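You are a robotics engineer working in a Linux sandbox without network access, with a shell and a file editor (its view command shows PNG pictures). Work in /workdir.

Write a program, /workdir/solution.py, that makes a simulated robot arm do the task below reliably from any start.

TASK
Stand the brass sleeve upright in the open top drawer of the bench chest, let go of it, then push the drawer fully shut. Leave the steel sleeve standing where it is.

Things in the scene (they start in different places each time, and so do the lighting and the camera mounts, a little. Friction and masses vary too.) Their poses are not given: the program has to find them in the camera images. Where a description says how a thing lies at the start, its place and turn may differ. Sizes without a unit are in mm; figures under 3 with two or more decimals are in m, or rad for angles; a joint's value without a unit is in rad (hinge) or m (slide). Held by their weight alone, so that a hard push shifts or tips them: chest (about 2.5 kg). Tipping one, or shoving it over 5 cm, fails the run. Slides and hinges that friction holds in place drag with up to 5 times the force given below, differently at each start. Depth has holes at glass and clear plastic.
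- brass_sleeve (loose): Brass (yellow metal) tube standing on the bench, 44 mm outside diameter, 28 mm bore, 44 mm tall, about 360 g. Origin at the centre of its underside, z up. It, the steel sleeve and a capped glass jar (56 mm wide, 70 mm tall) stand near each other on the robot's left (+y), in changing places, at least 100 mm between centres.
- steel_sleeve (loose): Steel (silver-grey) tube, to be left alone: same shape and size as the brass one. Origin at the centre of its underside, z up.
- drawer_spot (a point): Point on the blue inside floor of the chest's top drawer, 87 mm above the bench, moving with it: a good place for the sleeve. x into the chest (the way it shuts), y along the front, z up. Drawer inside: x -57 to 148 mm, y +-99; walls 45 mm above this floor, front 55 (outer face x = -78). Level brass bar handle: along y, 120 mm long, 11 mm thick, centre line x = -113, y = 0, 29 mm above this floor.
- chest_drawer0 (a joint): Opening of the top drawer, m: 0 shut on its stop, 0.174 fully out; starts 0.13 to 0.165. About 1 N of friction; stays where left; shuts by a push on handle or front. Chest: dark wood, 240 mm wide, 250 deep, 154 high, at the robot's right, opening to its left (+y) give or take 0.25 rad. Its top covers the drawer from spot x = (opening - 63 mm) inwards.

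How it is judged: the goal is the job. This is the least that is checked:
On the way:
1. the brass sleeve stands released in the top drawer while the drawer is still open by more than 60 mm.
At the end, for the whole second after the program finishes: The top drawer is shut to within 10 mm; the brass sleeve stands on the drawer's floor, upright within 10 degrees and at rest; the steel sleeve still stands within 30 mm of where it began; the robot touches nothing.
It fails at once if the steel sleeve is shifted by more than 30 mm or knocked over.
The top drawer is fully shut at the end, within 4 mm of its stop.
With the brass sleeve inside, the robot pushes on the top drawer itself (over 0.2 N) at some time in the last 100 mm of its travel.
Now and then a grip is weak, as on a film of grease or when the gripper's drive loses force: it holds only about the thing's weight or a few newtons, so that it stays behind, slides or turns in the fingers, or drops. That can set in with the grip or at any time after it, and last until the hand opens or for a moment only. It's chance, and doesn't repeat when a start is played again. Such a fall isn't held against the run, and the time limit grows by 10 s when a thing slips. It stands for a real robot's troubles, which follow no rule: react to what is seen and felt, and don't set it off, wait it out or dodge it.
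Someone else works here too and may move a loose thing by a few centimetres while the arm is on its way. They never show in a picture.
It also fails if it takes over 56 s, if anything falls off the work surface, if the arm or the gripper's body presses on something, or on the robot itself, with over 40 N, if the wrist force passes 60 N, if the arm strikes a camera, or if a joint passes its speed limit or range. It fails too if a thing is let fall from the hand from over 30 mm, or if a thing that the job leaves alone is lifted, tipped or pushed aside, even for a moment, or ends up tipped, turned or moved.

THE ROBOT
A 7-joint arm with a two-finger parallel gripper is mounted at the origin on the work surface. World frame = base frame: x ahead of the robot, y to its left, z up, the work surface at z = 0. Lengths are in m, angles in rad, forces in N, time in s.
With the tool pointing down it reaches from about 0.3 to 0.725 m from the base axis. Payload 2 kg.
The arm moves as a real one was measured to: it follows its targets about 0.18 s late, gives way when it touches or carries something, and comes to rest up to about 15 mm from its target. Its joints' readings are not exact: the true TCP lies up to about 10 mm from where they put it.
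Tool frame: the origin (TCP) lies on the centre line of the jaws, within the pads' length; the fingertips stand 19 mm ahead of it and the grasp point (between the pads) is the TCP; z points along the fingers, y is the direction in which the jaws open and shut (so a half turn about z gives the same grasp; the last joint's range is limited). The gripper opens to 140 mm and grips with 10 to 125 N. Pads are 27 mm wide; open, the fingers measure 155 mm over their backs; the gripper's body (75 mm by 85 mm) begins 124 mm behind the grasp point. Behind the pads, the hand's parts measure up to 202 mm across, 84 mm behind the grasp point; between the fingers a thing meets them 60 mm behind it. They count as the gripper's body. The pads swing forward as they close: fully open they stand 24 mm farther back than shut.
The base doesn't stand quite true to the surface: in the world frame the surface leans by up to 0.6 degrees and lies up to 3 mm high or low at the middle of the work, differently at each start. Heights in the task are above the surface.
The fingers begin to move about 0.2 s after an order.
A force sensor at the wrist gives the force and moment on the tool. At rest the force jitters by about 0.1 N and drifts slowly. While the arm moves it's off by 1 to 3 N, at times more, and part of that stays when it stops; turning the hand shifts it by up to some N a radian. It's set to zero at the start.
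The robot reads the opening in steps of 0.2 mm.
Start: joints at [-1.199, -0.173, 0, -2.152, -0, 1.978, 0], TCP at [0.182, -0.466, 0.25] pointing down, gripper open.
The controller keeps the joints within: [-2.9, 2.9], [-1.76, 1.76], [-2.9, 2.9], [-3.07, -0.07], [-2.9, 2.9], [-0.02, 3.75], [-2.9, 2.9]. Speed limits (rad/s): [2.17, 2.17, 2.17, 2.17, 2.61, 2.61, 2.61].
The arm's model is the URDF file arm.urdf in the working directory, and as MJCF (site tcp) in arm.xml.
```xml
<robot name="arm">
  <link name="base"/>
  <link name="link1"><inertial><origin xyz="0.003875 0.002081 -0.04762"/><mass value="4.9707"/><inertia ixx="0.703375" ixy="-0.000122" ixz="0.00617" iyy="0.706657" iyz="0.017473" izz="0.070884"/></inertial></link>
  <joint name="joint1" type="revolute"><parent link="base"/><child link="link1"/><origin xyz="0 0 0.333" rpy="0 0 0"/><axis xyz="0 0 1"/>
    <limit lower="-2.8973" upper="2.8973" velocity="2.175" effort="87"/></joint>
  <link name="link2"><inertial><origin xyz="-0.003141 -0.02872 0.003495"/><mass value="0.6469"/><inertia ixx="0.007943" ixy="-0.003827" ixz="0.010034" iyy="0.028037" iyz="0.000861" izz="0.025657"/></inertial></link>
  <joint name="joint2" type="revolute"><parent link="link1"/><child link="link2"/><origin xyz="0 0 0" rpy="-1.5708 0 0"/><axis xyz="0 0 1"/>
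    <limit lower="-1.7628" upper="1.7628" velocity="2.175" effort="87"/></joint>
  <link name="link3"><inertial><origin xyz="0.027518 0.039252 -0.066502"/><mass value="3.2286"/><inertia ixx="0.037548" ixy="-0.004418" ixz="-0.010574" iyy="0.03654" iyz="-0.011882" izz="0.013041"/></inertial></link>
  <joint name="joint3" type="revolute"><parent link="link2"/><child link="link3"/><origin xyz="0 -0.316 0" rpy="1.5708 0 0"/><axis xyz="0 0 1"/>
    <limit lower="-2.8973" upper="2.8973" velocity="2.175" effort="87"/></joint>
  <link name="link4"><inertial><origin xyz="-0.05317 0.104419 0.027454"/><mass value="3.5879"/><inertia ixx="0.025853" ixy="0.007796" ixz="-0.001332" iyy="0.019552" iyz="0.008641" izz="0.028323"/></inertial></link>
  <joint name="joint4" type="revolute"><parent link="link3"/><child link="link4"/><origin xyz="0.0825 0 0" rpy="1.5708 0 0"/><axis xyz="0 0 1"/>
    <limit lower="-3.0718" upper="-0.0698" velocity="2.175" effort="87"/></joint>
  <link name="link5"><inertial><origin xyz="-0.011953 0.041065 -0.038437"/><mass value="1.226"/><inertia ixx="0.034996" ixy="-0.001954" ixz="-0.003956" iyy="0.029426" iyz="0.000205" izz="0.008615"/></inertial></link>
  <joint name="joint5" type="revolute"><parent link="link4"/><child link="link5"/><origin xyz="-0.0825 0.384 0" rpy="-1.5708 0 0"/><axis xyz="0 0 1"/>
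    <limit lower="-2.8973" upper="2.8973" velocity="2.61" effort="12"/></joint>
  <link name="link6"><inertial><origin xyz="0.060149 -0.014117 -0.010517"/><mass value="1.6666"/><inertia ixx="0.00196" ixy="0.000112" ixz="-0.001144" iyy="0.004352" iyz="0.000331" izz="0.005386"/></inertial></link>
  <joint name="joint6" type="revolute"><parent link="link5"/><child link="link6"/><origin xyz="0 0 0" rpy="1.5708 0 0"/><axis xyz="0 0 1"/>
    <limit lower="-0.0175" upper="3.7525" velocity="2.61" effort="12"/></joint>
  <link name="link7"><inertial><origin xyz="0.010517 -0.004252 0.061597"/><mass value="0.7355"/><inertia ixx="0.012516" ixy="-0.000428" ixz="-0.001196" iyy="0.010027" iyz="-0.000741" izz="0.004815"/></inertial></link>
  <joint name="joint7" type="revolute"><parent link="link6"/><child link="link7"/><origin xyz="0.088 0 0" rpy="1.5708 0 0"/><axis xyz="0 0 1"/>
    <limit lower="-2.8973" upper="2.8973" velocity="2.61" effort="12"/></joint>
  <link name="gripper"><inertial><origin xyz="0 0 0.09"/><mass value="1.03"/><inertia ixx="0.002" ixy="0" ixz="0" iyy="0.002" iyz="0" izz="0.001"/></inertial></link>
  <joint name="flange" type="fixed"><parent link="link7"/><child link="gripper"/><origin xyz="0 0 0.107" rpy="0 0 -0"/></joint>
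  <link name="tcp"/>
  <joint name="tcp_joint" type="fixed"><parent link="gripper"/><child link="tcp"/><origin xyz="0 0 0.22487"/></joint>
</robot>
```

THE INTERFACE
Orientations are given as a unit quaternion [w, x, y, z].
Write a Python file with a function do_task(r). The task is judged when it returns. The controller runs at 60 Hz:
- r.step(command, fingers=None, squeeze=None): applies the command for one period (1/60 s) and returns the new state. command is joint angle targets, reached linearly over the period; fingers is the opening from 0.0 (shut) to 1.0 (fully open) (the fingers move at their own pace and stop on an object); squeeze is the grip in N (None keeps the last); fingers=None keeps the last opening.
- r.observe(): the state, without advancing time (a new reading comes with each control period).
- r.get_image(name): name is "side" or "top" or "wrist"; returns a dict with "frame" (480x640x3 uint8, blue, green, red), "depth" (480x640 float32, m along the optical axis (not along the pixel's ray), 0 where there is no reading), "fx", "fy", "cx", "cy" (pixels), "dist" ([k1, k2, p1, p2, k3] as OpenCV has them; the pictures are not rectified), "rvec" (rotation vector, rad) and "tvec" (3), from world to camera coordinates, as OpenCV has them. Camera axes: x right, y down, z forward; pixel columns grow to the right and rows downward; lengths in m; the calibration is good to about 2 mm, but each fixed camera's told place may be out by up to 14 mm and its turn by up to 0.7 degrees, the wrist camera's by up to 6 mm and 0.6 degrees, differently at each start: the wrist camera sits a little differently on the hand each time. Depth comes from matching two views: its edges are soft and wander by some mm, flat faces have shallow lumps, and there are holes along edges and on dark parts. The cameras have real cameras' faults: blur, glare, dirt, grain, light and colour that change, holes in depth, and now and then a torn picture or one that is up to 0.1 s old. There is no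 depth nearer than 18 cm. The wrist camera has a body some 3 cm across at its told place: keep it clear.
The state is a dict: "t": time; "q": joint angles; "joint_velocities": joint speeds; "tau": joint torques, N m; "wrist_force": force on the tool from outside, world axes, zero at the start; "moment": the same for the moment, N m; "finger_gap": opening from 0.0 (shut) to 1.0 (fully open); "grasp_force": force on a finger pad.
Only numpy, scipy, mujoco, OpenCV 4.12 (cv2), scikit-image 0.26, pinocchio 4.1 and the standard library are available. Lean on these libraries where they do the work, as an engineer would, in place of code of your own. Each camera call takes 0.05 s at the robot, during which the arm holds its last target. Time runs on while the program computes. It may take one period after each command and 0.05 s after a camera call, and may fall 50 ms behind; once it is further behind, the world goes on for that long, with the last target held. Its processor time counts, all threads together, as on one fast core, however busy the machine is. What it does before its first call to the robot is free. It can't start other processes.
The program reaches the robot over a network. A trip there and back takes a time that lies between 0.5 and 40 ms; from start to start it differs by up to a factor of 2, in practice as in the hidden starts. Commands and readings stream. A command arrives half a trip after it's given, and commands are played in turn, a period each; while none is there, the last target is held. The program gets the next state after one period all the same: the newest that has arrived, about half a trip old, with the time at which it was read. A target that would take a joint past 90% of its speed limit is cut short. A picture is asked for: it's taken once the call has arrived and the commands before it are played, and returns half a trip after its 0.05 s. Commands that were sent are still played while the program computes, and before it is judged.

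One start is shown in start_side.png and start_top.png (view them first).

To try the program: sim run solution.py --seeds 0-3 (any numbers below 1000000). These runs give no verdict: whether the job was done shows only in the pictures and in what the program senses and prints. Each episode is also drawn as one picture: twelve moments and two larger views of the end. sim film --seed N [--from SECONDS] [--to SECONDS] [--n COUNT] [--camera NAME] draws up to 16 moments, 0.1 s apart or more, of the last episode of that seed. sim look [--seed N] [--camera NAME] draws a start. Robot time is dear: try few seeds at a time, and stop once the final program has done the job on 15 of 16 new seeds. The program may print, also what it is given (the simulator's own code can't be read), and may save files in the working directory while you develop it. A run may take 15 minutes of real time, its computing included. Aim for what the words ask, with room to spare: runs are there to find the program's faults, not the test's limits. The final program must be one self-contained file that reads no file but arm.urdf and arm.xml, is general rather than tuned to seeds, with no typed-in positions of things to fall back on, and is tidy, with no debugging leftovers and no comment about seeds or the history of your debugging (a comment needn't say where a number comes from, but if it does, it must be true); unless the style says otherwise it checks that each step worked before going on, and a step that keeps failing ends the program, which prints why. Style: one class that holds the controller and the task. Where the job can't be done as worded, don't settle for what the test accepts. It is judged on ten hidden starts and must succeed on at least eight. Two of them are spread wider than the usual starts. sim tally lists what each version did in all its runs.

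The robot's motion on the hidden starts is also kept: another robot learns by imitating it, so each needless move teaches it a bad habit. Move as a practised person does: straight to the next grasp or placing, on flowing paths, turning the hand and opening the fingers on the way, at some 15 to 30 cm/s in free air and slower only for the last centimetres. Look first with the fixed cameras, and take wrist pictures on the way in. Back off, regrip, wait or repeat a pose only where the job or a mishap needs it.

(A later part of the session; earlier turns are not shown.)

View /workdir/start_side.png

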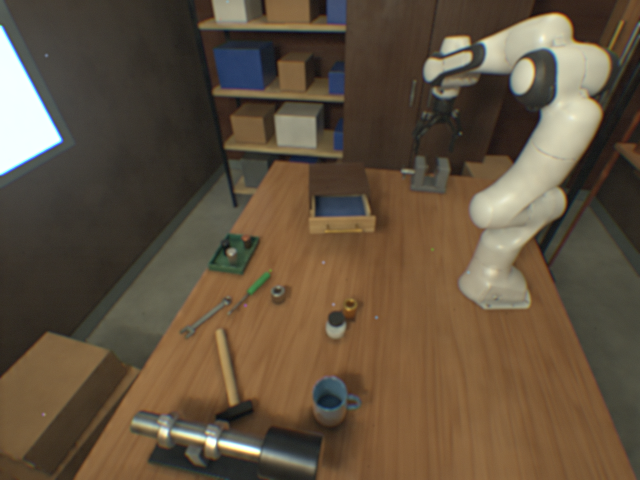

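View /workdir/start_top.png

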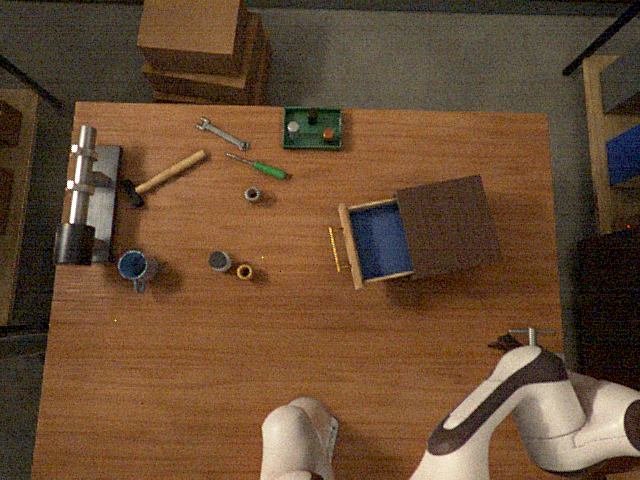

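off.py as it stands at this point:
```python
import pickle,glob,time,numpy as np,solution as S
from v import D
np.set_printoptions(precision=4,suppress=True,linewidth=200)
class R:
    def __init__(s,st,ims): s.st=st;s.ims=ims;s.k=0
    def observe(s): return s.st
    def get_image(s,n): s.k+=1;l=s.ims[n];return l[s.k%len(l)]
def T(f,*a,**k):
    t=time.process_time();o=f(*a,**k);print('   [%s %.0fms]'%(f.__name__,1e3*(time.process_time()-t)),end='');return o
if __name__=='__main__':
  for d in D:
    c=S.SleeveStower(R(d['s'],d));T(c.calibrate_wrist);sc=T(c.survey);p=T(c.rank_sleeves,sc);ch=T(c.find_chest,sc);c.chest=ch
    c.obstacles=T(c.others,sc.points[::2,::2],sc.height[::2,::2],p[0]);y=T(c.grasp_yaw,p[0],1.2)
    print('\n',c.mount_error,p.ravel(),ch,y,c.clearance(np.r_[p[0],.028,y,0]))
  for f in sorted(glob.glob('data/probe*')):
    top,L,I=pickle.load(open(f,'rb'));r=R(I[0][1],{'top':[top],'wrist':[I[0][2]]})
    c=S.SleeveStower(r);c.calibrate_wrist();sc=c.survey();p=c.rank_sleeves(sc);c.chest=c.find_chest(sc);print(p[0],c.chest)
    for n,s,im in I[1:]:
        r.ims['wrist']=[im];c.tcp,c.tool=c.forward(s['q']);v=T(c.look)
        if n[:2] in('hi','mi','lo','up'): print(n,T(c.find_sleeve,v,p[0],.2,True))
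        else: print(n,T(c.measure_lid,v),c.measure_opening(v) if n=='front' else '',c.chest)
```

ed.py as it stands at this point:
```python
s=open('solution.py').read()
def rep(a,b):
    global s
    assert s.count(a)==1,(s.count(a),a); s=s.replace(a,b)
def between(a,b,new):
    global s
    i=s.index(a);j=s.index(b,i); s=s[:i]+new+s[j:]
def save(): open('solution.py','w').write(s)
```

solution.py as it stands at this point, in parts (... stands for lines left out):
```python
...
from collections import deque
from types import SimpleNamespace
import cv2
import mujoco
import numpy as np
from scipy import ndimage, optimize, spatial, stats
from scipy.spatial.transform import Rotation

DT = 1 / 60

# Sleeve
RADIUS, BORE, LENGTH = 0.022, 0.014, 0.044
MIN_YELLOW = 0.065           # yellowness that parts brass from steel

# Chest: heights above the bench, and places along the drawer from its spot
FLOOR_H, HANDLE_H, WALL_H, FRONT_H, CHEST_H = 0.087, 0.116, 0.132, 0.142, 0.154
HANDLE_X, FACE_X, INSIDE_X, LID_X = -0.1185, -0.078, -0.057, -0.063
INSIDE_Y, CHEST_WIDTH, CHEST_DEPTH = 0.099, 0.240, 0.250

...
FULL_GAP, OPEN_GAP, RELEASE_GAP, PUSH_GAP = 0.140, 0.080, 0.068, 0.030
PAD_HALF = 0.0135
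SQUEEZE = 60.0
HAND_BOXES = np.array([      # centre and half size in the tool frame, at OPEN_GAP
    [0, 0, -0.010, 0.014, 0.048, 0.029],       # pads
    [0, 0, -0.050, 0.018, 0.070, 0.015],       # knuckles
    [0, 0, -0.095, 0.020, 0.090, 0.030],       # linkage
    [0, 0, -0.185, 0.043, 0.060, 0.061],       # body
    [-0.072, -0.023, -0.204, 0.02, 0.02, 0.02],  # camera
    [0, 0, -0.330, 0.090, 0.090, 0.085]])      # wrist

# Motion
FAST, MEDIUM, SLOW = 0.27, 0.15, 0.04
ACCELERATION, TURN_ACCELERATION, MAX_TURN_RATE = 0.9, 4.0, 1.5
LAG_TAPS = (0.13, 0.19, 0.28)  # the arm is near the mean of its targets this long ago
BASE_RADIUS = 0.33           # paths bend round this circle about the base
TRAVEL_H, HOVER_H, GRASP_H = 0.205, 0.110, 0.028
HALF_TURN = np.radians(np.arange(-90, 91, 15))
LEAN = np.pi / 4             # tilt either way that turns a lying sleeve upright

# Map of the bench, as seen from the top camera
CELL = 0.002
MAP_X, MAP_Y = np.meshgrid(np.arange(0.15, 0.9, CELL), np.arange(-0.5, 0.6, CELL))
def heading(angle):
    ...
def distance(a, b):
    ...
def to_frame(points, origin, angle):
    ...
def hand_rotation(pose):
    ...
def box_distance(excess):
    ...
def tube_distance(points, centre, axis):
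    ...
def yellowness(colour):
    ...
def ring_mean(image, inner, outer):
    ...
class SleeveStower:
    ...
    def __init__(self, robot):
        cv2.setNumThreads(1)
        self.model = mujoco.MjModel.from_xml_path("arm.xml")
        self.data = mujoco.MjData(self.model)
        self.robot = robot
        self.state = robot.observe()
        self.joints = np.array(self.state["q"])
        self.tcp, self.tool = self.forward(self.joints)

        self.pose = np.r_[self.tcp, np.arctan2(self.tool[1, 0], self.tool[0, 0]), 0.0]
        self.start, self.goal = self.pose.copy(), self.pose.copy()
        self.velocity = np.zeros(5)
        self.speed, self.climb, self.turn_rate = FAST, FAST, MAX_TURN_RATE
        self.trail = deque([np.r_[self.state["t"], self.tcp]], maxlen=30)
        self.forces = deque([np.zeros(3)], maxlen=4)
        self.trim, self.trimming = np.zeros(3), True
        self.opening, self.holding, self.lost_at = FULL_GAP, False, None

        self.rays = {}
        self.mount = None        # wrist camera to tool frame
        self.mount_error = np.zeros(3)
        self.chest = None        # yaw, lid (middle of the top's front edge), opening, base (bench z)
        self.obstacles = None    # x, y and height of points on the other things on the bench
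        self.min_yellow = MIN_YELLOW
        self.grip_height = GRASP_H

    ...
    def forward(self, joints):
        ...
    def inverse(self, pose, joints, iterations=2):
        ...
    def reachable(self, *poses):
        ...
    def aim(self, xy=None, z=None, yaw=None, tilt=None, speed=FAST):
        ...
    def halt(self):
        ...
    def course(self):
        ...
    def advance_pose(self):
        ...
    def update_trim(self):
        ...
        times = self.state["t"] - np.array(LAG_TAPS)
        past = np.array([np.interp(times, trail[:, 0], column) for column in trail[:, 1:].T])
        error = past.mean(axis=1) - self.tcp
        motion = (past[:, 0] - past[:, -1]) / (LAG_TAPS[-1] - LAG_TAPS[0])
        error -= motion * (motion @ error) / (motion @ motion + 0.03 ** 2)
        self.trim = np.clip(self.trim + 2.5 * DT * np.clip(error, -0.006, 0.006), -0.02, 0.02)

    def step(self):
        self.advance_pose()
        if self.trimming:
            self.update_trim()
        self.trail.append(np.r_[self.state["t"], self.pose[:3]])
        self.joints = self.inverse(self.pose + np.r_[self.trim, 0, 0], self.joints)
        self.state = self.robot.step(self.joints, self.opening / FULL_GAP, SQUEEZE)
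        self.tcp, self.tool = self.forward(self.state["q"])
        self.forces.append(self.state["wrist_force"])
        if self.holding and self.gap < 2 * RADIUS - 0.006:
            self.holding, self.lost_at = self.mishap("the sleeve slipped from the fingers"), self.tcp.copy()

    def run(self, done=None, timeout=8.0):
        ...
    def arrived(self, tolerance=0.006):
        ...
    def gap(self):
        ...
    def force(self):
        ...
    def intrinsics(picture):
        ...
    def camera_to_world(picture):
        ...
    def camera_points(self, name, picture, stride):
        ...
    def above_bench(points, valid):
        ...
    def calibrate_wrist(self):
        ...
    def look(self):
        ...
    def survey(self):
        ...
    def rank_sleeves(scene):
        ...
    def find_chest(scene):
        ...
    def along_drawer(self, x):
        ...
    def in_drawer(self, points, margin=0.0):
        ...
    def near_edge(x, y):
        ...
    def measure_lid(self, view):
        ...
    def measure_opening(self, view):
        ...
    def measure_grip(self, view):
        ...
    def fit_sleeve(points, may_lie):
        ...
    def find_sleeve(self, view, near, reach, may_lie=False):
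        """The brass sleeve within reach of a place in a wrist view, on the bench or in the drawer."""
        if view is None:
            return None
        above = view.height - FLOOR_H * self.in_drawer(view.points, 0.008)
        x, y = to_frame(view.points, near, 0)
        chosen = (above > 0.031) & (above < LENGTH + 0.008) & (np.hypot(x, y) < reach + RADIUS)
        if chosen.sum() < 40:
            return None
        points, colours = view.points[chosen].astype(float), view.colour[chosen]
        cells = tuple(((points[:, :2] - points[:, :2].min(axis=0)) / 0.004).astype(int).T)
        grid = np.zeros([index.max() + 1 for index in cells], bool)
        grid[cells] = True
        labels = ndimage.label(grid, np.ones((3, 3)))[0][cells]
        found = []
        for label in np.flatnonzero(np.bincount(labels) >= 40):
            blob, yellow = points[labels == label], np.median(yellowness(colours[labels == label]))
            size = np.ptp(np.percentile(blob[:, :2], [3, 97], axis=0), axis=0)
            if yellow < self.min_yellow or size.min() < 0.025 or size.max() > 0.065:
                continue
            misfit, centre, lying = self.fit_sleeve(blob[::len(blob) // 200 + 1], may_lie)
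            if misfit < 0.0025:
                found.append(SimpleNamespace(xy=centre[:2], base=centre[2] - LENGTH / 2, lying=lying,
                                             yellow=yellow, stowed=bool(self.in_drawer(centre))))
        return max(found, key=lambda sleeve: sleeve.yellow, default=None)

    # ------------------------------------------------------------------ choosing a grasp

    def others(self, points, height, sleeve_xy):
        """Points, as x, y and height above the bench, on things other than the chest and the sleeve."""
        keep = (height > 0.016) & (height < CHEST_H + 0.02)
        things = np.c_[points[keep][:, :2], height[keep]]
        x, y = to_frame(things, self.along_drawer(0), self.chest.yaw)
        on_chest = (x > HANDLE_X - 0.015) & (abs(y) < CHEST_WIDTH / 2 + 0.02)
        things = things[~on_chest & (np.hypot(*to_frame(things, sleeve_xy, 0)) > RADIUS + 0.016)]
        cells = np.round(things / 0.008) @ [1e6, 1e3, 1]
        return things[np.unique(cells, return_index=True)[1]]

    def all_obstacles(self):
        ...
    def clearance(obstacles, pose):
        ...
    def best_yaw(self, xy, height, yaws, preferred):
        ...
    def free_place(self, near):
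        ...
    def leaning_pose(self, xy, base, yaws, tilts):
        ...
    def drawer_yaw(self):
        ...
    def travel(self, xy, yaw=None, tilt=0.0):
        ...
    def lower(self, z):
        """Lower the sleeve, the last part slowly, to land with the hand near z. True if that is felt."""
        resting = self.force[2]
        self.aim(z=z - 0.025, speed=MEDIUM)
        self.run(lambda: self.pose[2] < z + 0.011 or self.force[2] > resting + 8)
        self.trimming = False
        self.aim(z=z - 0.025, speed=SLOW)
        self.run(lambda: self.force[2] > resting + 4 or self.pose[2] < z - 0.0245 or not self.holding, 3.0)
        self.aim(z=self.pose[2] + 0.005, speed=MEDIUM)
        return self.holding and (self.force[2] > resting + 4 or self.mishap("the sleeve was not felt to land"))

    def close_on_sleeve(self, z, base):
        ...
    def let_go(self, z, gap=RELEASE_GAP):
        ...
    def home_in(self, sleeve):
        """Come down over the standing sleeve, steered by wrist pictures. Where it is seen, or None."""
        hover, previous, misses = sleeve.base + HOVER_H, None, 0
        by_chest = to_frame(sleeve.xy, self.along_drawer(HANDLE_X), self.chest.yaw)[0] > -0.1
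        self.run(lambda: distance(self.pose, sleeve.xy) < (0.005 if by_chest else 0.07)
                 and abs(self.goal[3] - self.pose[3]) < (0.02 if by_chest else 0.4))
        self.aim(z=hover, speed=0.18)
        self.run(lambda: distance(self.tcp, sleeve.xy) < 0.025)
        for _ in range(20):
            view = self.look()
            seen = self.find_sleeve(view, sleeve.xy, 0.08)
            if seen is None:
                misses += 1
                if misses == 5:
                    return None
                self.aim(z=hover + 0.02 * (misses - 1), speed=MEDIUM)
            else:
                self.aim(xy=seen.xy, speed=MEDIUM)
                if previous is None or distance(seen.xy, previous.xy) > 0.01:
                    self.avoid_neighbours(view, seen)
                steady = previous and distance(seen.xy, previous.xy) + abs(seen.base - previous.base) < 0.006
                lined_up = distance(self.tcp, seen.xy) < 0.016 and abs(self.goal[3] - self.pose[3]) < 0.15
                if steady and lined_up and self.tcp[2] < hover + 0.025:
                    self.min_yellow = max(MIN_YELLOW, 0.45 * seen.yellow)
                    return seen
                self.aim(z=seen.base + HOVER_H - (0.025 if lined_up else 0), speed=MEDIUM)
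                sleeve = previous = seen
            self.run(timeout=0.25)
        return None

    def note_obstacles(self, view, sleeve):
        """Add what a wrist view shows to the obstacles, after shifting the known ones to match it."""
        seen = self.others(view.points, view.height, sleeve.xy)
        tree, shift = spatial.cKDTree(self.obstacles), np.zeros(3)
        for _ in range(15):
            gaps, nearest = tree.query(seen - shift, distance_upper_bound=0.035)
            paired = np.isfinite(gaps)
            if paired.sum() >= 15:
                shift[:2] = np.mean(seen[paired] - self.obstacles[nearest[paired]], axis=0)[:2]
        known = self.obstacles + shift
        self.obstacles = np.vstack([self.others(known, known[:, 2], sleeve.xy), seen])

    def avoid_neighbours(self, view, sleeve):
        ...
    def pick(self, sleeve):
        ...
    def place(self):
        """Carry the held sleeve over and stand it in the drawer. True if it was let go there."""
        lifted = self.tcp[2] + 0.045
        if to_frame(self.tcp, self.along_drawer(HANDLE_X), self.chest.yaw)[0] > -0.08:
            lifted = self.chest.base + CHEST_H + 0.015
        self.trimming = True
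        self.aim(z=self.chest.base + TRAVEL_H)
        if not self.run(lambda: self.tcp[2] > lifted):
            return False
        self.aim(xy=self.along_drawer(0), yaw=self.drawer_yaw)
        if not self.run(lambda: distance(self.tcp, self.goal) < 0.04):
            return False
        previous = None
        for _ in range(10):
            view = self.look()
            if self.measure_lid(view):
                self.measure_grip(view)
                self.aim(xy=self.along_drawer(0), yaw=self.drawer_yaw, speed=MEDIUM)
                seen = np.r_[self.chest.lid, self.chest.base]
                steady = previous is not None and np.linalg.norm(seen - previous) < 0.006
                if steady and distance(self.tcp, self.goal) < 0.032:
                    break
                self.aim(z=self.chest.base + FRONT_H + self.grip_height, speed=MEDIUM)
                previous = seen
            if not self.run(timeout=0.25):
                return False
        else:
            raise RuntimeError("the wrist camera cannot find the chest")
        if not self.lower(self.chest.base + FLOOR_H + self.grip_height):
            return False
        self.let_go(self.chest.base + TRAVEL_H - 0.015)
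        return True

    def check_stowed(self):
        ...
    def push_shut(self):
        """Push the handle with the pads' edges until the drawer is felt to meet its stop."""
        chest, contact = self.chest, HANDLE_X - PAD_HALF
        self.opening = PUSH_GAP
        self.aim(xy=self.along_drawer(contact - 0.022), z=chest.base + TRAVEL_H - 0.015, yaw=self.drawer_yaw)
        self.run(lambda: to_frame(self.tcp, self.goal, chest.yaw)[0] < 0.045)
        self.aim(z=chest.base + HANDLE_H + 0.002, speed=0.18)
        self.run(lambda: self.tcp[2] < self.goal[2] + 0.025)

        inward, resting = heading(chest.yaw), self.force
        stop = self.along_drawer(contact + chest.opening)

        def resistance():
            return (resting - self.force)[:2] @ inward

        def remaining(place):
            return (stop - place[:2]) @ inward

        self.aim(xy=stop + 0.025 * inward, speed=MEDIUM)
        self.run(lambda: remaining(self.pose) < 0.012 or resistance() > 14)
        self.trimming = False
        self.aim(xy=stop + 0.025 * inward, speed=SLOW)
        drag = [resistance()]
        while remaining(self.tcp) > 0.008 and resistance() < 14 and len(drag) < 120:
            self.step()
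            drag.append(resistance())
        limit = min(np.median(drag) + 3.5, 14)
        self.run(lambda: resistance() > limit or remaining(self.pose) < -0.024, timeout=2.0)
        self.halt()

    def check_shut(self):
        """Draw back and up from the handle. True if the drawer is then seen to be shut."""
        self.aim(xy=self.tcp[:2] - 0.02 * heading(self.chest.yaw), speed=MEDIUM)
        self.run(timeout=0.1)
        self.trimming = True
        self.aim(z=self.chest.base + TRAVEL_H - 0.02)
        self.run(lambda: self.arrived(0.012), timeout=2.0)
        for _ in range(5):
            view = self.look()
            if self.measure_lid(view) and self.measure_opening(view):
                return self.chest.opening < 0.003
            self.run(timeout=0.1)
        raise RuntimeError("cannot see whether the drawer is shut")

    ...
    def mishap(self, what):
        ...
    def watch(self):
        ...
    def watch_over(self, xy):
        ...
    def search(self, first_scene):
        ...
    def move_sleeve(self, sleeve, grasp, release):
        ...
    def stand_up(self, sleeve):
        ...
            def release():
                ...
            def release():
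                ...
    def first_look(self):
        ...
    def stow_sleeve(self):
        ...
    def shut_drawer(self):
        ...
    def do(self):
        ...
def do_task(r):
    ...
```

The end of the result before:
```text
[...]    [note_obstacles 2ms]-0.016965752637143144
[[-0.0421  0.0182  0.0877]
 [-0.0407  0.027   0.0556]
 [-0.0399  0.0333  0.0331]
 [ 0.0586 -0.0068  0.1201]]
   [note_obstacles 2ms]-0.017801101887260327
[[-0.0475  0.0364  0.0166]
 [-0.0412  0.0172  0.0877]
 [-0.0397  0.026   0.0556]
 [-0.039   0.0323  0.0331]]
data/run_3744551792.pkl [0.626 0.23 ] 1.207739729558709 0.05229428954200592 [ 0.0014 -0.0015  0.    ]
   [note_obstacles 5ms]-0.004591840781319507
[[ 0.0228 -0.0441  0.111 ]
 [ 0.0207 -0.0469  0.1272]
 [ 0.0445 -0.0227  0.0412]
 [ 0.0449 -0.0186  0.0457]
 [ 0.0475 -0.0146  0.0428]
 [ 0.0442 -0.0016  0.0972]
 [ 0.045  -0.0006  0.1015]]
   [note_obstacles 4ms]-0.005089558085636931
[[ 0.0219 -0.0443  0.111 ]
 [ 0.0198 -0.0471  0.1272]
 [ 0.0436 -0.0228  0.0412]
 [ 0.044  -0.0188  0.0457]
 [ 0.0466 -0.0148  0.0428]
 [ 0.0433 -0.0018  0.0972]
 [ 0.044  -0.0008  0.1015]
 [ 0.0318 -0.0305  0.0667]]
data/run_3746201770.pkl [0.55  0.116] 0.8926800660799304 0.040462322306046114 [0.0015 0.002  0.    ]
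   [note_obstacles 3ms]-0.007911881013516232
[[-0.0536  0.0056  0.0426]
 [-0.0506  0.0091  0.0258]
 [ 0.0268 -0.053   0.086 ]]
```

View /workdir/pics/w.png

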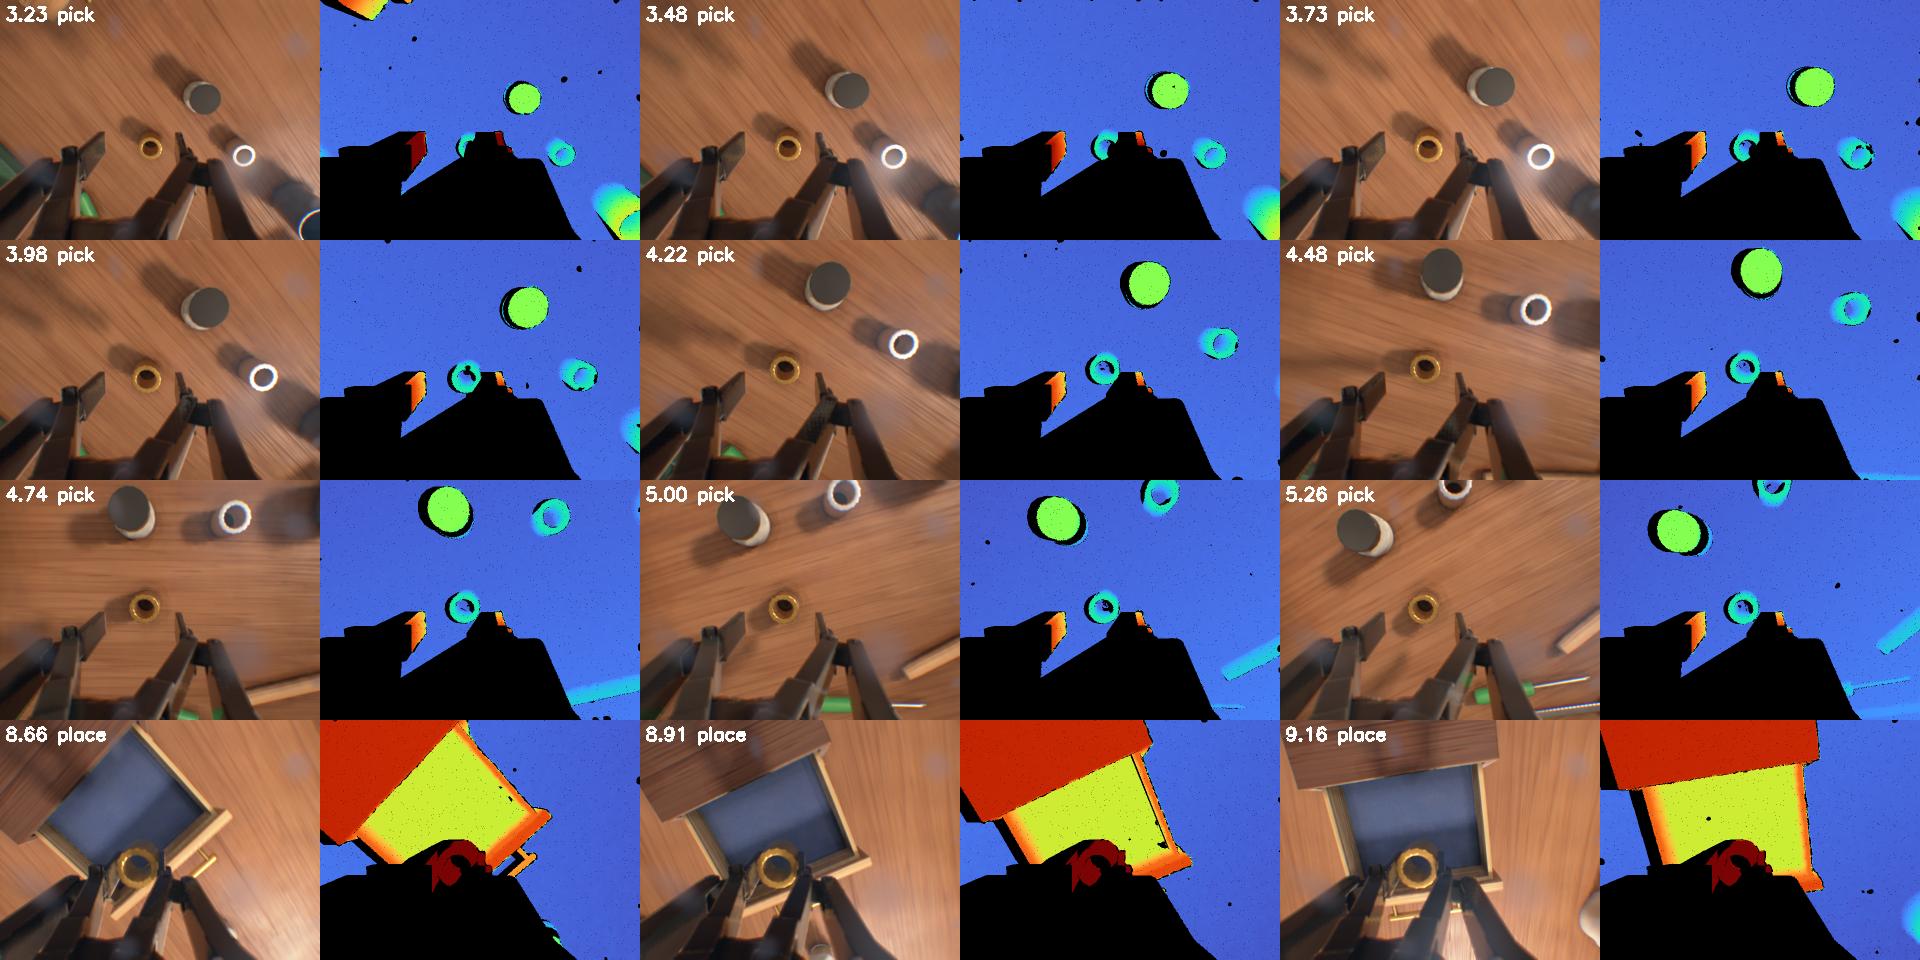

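```bash
cd /workdir; cat > idn.py <<'E'
from off import *
import mujoco
from scipy.optimize import least_squares
c=S.SleeveStower(R(D[0]['s'],{}));m=c.model;d=mujoco.MjData(m)
rows=[]
for f in sorted(glob.glob('data/run_37*'))+sorted(glob.glob('data/run_36*')):
    L,I=pickle.load(open(f,'rb'));j=D[0]['s']['q'];QD=[]
    for s,pose,trim,fi,tag in L: j=c.inverse(pose+np.r_[trim,0,0],j);QD.append(j)
    QD=np.array(QD);t=np.array([l[0]['t'] for l in L]);Q=np.array([l[0]['q'] for l in L]);V=np.array([l[0]['joint_velocities'] for l in L])
    for i in range(8,len(L)-4,2):
        if L[i][4] not in('pick','check_stowed','check_shut','close_on_sleeve') and not(L[i][4]=='push_shut' and L[i][0]['grasp_force']<.2) or L[i][0]['grasp_force']>.2 or t[i+3]-t[i-7]>.18: continue
        d.qpos[:]=Q[i];d.qvel[:]=V[i];d.qacc[:]=(V[i+2]-V[i-2])/(t[i+2]-t[i-2]);mujoco.mj_inverse(m,d);tau=d.qfrc_inverse.copy()
        d.qvel[:]=0;d.qacc[:]=0;mujoco.mj_inverse(m,d);tau-=d.qfrc_inverse
        J=np.zeros((6,7));mujoco.mj_jacSite(m,d,J[:3],J[3:],0);Jf=np.zeros((6,7));mujoco.mj_jacBody(m,d,Jf[:3],Jf[3:],m.body('gripper').id)
        rows.append((QD[i-6:i+1][::-1]-Q[i],V[i],J,Jf,tau,L[i][0]['tau']-d.qfrc_inverse))
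E,V,J,Jf,Tin,Tm=[np.array(x) for x in zip(*rows)];print(len(E))
for name,JJ in(('tcp',J),('flange',Jf)):
  for dl in(0,1,2,3,4):
    e=E[:,dl];A=[];
    def blk(x): return [np.einsum('nij,nik,nk->nj',JJ[:,a:a+3],JJ[:,a:a+3],x) for a in(0,3)]
    cols=[e*np.eye(7)[k] for k in range(7)]+blk(e)+[-V*np.eye(7)[k] for k in range(7)]+[-b for b in blk(V)]
    A=np.stack(cols,-1).reshape(-1,len(cols));x=np.linalg.lstsq(np.c_[A,np.tile(np.eye(7),(len(e),1))],Tm.ravel(),rcond=None)[0]
    res=(np.c_[A,np.tile(np.eye(7),(len(e),1))]@x).reshape(-1,7)-Tm
    print(name,dl,x.round(1),res.std(0))
print(Tm.std(0))
for k in range(7):
    mv=abs(V[:,k])>.02
    if mv.sum()>20: print(k,np.linalg.lstsq(np.c_[np.sign(V[mv,k]),V[mv,k],np.ones(mv.sum())],(Tm-Tin)[mv,k],rcond=None)[0])
pickle.dump((E,V,J,Jf,Tin,Tm),open('data/idn.pkl','wb'))
E
python3 idn.py
```

```text
1207
tcp 0 [  36.9   31.2   50.2    8.8  -19.    20.     9.9  171.     6.5    8.4    5.3    4.4    2.5 -171.5    3.2    1.9   21.     1.2   -0.1   -0.2   -0.1   -0.3   -0.1   -0.     0.1] [0.3678 0.414  0.3097 0.4931 0.2631 0.3925 0.1993]
tcp 1 [  42.6   34.8   49.9   10.3   -9.2   24.3   10.8  197.8    8.4    8.8    5.9    3.9    3.  -166.7    4.     2.    22.9    1.4   -0.1   -0.1   -0.1   -0.3   -0.1   -0.     0.1] [0.3125 0.3497 0.2882 0.4501 0.2554 0.3821 0.1618]
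tcp 2 [  48.    39.    49.9   11.8    1.6   29.6   11.3  230.5   10.4    8.9    6.5    3.2    3.5 -158.9    4.8    2.1   24.9    1.6   -0.1   -0.1   -0.1   -0.3   -0.1   -0.1    0.1] [0.2555 0.2823 0.2664 0.4092 0.2487 0.3755 0.1202]
tcp 3 [  52.3   44.2   50.5   12.8   13.7   35.9   11.1  269.9   12.5    8.8    7.2    2.2    3.9 -145.9    5.7    1.9   26.8    1.7   -0.1   -0.    -0.    -0.3   -0.1   -0.1    0.2] [0.2129 0.2195 0.2474 0.3802 0.2427 0.378  0.0826]
tcp 4 [  54.1   50.6   51.8   12.8   27.    43.2   10.1  315.1   14.3    8.1    8.     0.8    4.1 -126.     6.6    1.6   28.3    1.7   -0.1    0.1    0.    -0.3   -0.1   -0.1    0.2] [0.2206 0.1874 0.2386 0.3794 0.2371 0.3949 0.0718]
flange 0 [ 27.5  20.4  54.9  13.4  13.6  14.7  10.6 208.8   5.8   6.4   4.3  12.    3.2 -24.2   1.5   1.8  25.1   1.2  -0.   -0.2  -0.1  -0.2  -0.    0.    0.1] [0.3775 0.3933 0.2713 0.3713 0.1209 0.1686 0.2044]
flange 1 [ 31.7  22.4  53.8  16.2  19.7  16.9  11.5 241.7   7.8   6.7   4.8  11.1   4.  -19.7   1.8   2.   27.7   1.4  -0.1  -0.1  -0.1  -0.2  -0.    0.    0.1] [0.3224 0.3243 0.2404 0.3072 0.1018 0.1388 0.1655]
flange 2 [ 35.6  24.6  52.6  19.6  26.6  19.4  11.8 282.8  10.2   6.7   5.3   9.9   4.8 -13.2   2.1   2.   30.5   1.7  -0.1  -0.1  -0.1  -0.1  -0.   -0.    0.1] [0.2607 0.2487 0.207  0.2305 0.0811 0.1058 0.1218]
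flange 3 [ 38.4  27.2  51.7  23.2  34.5  22.1  11.2 333.8  12.8   6.5   5.8   8.3   5.7  -2.9   2.4   1.8  33.4   1.9  -0.1  -0.   -0.   -0.1  -0.   -0.    0.1] [0.1984 0.1707 0.1753 0.1432 0.0637 0.0757 0.0803]
flange 4 [ 39.1  30.4  51.2  26.4  43.5  24.7   9.4 395.5  15.6   5.9   6.5   6.    6.4  12.7   2.5   1.5  36.2   2.   -0.1   0.   -0.   -0.1   0.   -0.    0.1] [0.1634 0.1188 0.1586 0.0891 0.063  0.0661 0.0652]
[1.0453 1.7889 0.9169 1.3802 0.188  0.3949 0.4948]
0 [ 0.6768  0.0816 -0.0945]
1 [ 1.1057 -0.1905 -0.2332]
2 [ 0.361   3.084  -0.4881]
3 [ 1.176  -0.0887 -0.0714]
5 [0.4331 0.0919 0.017 ]
6 [ 0.5244 -0.0471  0.0279]
```

```bash
cd /workdir; cat > col.py <<'E'
from off import *
from solution import *
for f in sorted(glob.glob('data/run_*')):
    L,I=pickle.load(open(f,'rb'));r=R(I[0][1],{'top':[x[2] for x in I[1:4]],'wrist':[I[0][2]]})
    c=S.SleeveStower(r);c.calibrate_wrist();sc,sl=c.first_look();P=c.rank_sleeves(sc);c.min_yellow=-1
    rim=yellowness(ring_mean(sc.colour_map,BORE,RADIUS-.001));ij=np.round((P-[.15,-.5])/CELL).astype(int);print(f,P.ravel(),rim[ij[:,1],ij[:,0]])
    o=[[],[]]
    for n,s,im,tag in I[4:]:
        if tag not in('pick',): continue
        r.ims['wrist']=[im];c.tcp,c.tool=c.forward(s['q']);v=c.look()
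        for k,p in enumerate(P[:2]):
            x=c.find_sleeve(v,p,.04)
            if x:
                m=(np.hypot(*(v.points[:,:2]-x.xy).T)<.022)&(v.height>.04);col=np.median(v.colour[m],0)
                o[k].append('%.2f%s'%(x.yellow,col.astype(int)))
    print('   brass',*o[0][:5],'\n   steel',*o[1][:5])
for f in('data/run_3744551792.pkl','data/run_3746201770.pkl'):
    L,I=pickle.load(open(f,'rb'));print(np.round([l[0]['grasp_force'] for l in L if l[4]=='push_shut'][-60:],2))
E
python3 col.py
```

```text
data/run_3614385661.pkl [0.548 0.174 0.484 0.25 ] [0.1591 0.041 ]
   brass 0.12[133 204 244] 0.11[130 201 243] 
   steel 0.00[237 239 240] 0.01[227 227 228]
data/run_3616138826.pkl [0.372 0.274 0.61  0.242] [0.1404 0.0256]
   brass 0.26[ 5 26 43] 0.25[ 6 27 45] 0.26[ 6 26 44] 0.25[ 6 26 44] 0.23[ 7 26 44] 
   steel 0.05[61 41 31]
data/run_3744166659.pkl [0.466 0.206 0.464 0.098] [0.1674 0.0516]
   brass 0.18[ 46  91 112] 0.18[ 45  88 108] 0.17[ 55 105 129] 0.12[ 58  92 111] 0.15[ 53  96 119] 
   steel 0.01[83 88 86] 0.01[76 81 80] 0.01[89 96 95] 0.01[73 78 78] 0.01[83 87 85]
data/run_3744438748.pkl [0.61  0.052 0.484 0.288] [0.1672 0.0086]
   brass 0.13[ 71 121 165] 0.13[ 67 115 159] 0.15[ 72 128 176] 0.14[ 70 123 171] 0.14[ 62 111 154] 
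   steel 0.02[118 129 133]
data/run_3744551792.pkl [0.626 0.23  0.434 0.152] [0.1946 0.045 ]
   brass 0.16[ 53 105 144] 0.11[ 80 122 163] 0.12[ 75 118 159] 0.12[ 63 101 137] 0.16[ 62 115 159] 
   steel 0.03[170 186 207] 0.03[171 189 210] 0.03[165 178 199] 0.03[135 146 165] 0.03[154 167 188]
data/run_3746201770.pkl [0.55  0.116 0.434 0.248] [0.1907 0.0433]
   brass 0.17[ 58 119 169] 0.17[ 65 133 185] 0.17[ 56 114 161] 0.17[ 53 109 155] 0.17[ 53 109 154] 
   steel 0.01[216 214 211] 0.00[229 232 224] 0.00[238 230 223] 0.00[239 237 226] 0.00[223 225 224]
[2.19 2.17 2.18 2.18 2.17 2.18 2.18 2.17 2.17 2.17 2.17 2.17 2.17 2.17 2.17 2.17 2.18 2.18 2.17 2.16 2.14 2.11 2.08 2.05 2.   1.96 1.93 1.91 1.89 1.87 1.86 1.85 1.85 1.85 1.85 1.86 1.86 1.87 1.88
 1.89 1.91 1.92 1.93 1.94 1.95 1.96 1.97 1.98 1.98 1.99 1.99 2.   2.   2.01 3.48 3.87 2.81 3.09 3.35 3.18]
[2.37 2.37 2.36 2.36 2.35 2.35 2.35 2.36 2.36 2.36 2.36 2.36 2.36 2.37 2.37 2.37 2.37 2.37 2.36 2.35 2.32 2.3  2.27 2.23 2.19 2.15 2.13 2.09 2.08 2.05 2.05 2.04 2.04 2.04 2.04 2.05 2.06 2.06 2.08
 2.08 2.1  2.11 2.12 2.13 2.14 2.14 2.16 2.17 2.17 2.17 2.17 2.18 2.18 2.18 2.19 2.18 2.18 2.18 2.18 2.18]
```

```bash
cd /workdir; python3 - <<'E'
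from ed import *
rep("MIN_YELLOW = 0.065 ","MIN_YELLOW = 0.06  ")
rep("RADIUS, BORE, LENGTH = 0.022, 0.014, 0.044\n","RADIUS, BORE, LENGTH, WEIGHT = 0.022, 0.014, 0.044, 3.5\n")
rep("""# Motion
""","""# The arm behaves as springs and dampers at the joints and at the flange, with dry friction.
JOINT_STIFFNESS, FLANGE_STIFFNESS = np.diag([40, 30, 50, 25, 35, 25, 10]), np.diag([400] * 3 + [15] * 3)
JOINT_DAMPING, FLANGE_DAMPING = np.diag([5, 6, 5, 5, 3, 2, 1.5]), np.diag([37] * 3 + [2] * 3)
FRICTION = np.array([0.6, 0.95, 0.0, 1.0, 0.4, 0.37, 0.45])
SMOOTHING = 0.11             # time constant with which the arm is led after its target
LAG_TAPS = (0.11, 0.16, 0.24)  # the arm is near the mean of its targets this long ago

# Motion
""")
rep("LAG_TAPS = (0.13, 0.19, 0.28)  # the arm is near the mean of its targets this long ago\n","")
rep("""        self.tcp, self.tool = self.forward(self.joints)

""","""        self.led = self.joints.copy()
        self.tcp, self.tool = self.forward(self.joints)

""")
rep("""    def step(self):
""",'''    def command(self):
        """Joint targets that lead the arm smoothly, set ahead by what friction and load take away."""
        rate = (self.joints - self.led) / SMOOTHING
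        self.led += rate * (1 - np.exp(-self.elapsed / SMOOTHING)) * SMOOTHING
        flange = np.zeros((6, 7))
        mujoco.mj_jacBody(self.model, self.data, flange[:3], flange[3:], self.model.body("gripper").id)
        torque = (JOINT_DAMPING + flange.T @ FLANGE_DAMPING @ flange) @ rate
        torque += FRICTION * np.tanh(rate / 0.02) + flange[2] * WEIGHT * self.holding
        low, high = self.model.jnt_range.T
        ahead = np.linalg.solve(JOINT_STIFFNESS + flange.T @ FLANGE_STIFFNESS @ flange, torque)
        return np.clip(self.led + ahead, low + 0.05, high - 0.05)

    def step(self):
''')
rep("self.led += rate * (1 - np.exp(-self.elapsed / SMOOTHING)) * SMOOTHING","self.led += rate * DT")
rep("self.robot.step(self.joints, self.opening","self.robot.step(self.command(), self.opening")
rep("""            if yellow < self.min_yellow or size.min() < 0.025 or size.max() > 0.065:
""","""            stowed = bool(self.in_drawer(blob.mean(axis=0)))
            if (yellow < self.min_yellow and not stowed) or size.min() < 0.025 or size.max() > 0.065:
""")
rep("stowed=bool(self.in_drawer(centre))))","stowed=stowed))")
rep('''    def others(self, points, height, sleeve_xy):
        """Points, as x, y and height above the bench, on things other than the chest and the sleeve."""
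''','''    def others(self, points, height, sleeve_xy, least=1):
        """Points, as x, y and height above the bench, on things other than the chest and the sleeve.

        One is kept for each small cube that holds at least `least` of them.
        """
''')
rep("""        return things[np.unique(cells, return_index=True)[1]]
""","""        _, first, count = np.unique(cells, return_index=True, return_counts=True)
        return things[first[count >= least]]
""")
rep("seen = self.others(view.points, view.height, sleeve.xy)","seen = self.others(view.points, view.height, sleeve.xy, least=7)")
rep("self.pose[2] < z + 0.011 or","self.pose[2] < z + 0.015 or")
rep("""        self.aim(z=hover, speed=0.18)
""","""        self.aim(z=hover, speed=MEDIUM)
""")
rep("""        if not self.run(lambda: distance(self.tcp, self.goal) < 0.04):
""","""        if not self.run(lambda: distance(self.tcp, self.goal) < 0.04 and abs(self.goal[3] - self.pose[3]) < 0.3):
""")
between("        inward, resting = heading(chest.yaw)","    def check_shut",'''        inward, resting = heading(chest.yaw), self.force
        stop, drag = self.along_drawer(contact + chest.opening), deque([0.0], maxlen=12)

        def remaining(place):
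            return (stop - place[:2]) @ inward

        def blocked():
            return (resting - self.force)[:2] @ inward > 14

        def at_stop():
            """The load on the pads jumps above the drawer's running drag."""
            drag.append(self.state["grasp_force"])
            jumped = drag[-1] > drag[0] + 0.6 and drag[0] > 0.1
            return jumped and remaining(self.tcp) < 0.01

        self.aim(xy=stop + 0.04 * inward, speed=MEDIUM)
        self.run(lambda: remaining(self.pose) < 0.016 or blocked())
        self.trimming = False
        self.aim(xy=self.goal, speed=SLOW)
        self.run(lambda: at_stop() or blocked() or remaining(self.tcp) < -0.008, timeout=2.0)
        self.halt()

''')
save()
E
python3 mk.py; sim run dev.py --seeds 8-11 | tee out.txt | grep -v measure_grip
```

```text
seed 8: ran (14.12 s, 0.1 s of it while the program computed)
  peaks (forces smoothed over 0.04 s; joint_speed as a share of its limit): {'wrist_N': 10.64, 'joint_speed': 0.48}; upsets: ['brass_sleeve was moved 16 mm at 3.1 s']
  printed:
      3.15 find [0.537 0.097 0.195] None
      3.40 find [0.548 0.115 0.158] (array([0.568 , 0.1406]), np.float64(0.0054), None, np.float64(0.17), False)
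      3.65 find [0.552 0.117 0.132] (array([0.568 , 0.1405]), np.float64(0.0054), None, np.float64(0.17), False)
      3.90 find [0.561 0.13  0.116] (array([0.5676, 0.1405]), np.float64(0.0054), None, np.float64(0.17), False)
      7.15 measure_lid True [ 0.4549 -0.2978] yaw -1.422 open 0.1602 base 0.0064 grip 0.0256
      7.41 measure_lid True [ 0.4548 -0.299 ] yaw -1.432 open 0.1602 base 0.0065 grip 0.0256
      9.05 find [ 0.442 -0.202  0.182] (array([ 0.4422, -0.2045]), np.float64(0.092), None, np.float64(0.17), True)
      12.76 measure_lid True [ 0.4547 -0.3026] yaw -1.433 open 0.1602 base 0.0064 grip 0.0256
      12.76 measure_opening True [ 0.4547 -0.3026] yaw -1.433 open -0.0008 base 0.0064 grip 0.0256
    Done: the sleeve is in and the drawer's gap measures -0.8 mm.
    data/run_3901933134.pkl t=12.8
seed 9: ran (14.24 s, 0.1 s of it while the program computed)
  peaks (forces smoothed over 0.04 s; joint_speed as a share of its limit): {'wrist_N': 9.37, 'joint_speed': 0.38}; upsets: ['brass_sleeve was moved 22 mm at 3.0 s']
  printed:
      3.08 find [0.593 0.034 0.193] (array([0.5861, 0.0329]), np.float64(0.006), None, np.float64(0.13), False)
      3.34 find [0.607 0.051 0.153] (array([0.5854, 0.034 ]), np.float64(0.006), None, np.float64(0.14), False)
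      3.60 find [0.599 0.044 0.125] (array([0.5856, 0.0338]), np.float64(0.0056), None, np.float64(0.12), False)
      3.86 find [0.586 0.032 0.115] None
      4.12 find [0.584 0.032 0.116] None
      4.37 find [0.585 0.032 0.116] None
      4.62 find [0.586 0.033 0.127] (array([0.585 , 0.0343]), np.float64(0.0059), None, np.float64(0.15), False)
      7.67 measure_lid True [ 0.5632 -0.2988] yaw -1.431 open 0.1558 base 0.0095 grip 0.0253
      7.92 measure_lid True [ 0.5627 -0.3   ] yaw -1.431 open 0.1558 base 0.0095 grip 0.0253
      9.54 find [ 0.551 -0.207  0.186] (array([ 0.5498, -0.209 ]), np.float64(0.0938), None, np.float64(0.07), True)
      12.88 measure_lid True [ 0.5622 -0.2998] yaw -1.432 open 0.1558 base 0.0093 grip 0.0253
      12.88 measure_opening True [ 0.5622 -0.2998] yaw -1.432 open -0.0008 base 0.0093 grip 0.0253
    Done: the sleeve is in and the drawer's gap measures -0.8 mm.
    data/run_3903246315.pkl t=12.9
seed 10: ran (14.38 s, 0.08 s of it while the program computed)
  peaks (forces smoothed over 0.04 s; joint_speed as a share of its limit): {'wrist_N': 11.25, 'joint_speed': 0.38}
  printed:
      3.72 find [0.45  0.31  0.187] (array([0.4667, 0.3296]), np.float64(0.0062), None, np.float64(0.18), False)
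      3.97 find [0.457 0.331 0.149] (array([0.4663, 0.33  ]), np.float64(0.0059), None, np.float64(0.18), False)
      4.22 find [0.465 0.331 0.124] (array([0.4658, 0.3302]), np.float64(0.0057), None, np.float64(0.19), False)
      7.83 measure_lid True [ 0.5737 -0.2484] yaw -1.741 open 0.1464 base 0.0042 grip 0.0238
      8.10 measure_lid True [ 0.573  -0.2495] yaw -1.742 open 0.1464 base 0.0039 grip 0.0238
      9.75 find [ 0.588 -0.166  0.181] (array([ 0.5881, -0.1683]), np.float64(0.0903), None, np.float64(0.18), True)
      13.02 measure_lid True [ 0.5723 -0.2494] yaw -1.740 open 0.1464 base 0.0036 grip 0.0238
      13.02 measure_opening True [ 0.5723 -0.2494] yaw -1.740 open -0.0005 base 0.0036 grip 0.0238
    Done: the sleeve is in and the drawer's gap measures -0.5 mm.
    data/run_3903365132.pkl t=13.0
seed 11: ran (13.08 s, 0.09 s of it while the program computed)
  peaks (forces smoothed over 0.04 s; joint_speed as a share of its limit): {'wrist_N': 10.9, 'joint_speed': 0.38}
  printed:
      2.92 find [0.551 0.015 0.187] (array([0.5904, 0.0317]), np.float64(-0.0005), None, np.float64(0.19), False)
      3.17 find [0.565 0.034 0.15 ] (array([0.5911, 0.0322]), np.float64(-0.0003), None, np.float64(0.19), False)
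      3.42 find [0.584 0.034 0.123] (array([0.5909, 0.0313]), np.float64(-0.0007), None, np.float64(0.19), False)
      6.67 measure_lid True [ 0.5244 -0.4131] yaw -1.807 open 0.1363 base 0.0023 grip 0.0246
      6.92 measure_lid True [ 0.524  -0.4143] yaw -1.805 open 0.1363 base 0.0024 grip 0.0246
      8.54 find [ 0.542 -0.341  0.179] (array([ 0.5427, -0.3423]), np.float64(0.0881), None, np.float64(0.18), True)
      11.72 measure_lid True [ 0.5237 -0.4143] yaw -1.805 open 0.1363 base 0.0022 grip 0.0246
      11.72 measure_opening True [ 0.5237 -0.4143] yaw -1.805 open -0.0005 base 0.0022 grip 0.0246
    Done: the sleeve is in and the drawer's gap measures -0.5 mm.
    data/run_3902974924.pkl t=11.7
seed 8 drawn, picture: /workdir/pics/film_18_8.png
seed 9 drawn, picture: /workdir/pics/film_18_9.png
seed 10 drawn, picture: /workdir/pics/film_18_10.png
seed 11 drawn, picture: /workdir/pics/film_18_11.png
4 run
```

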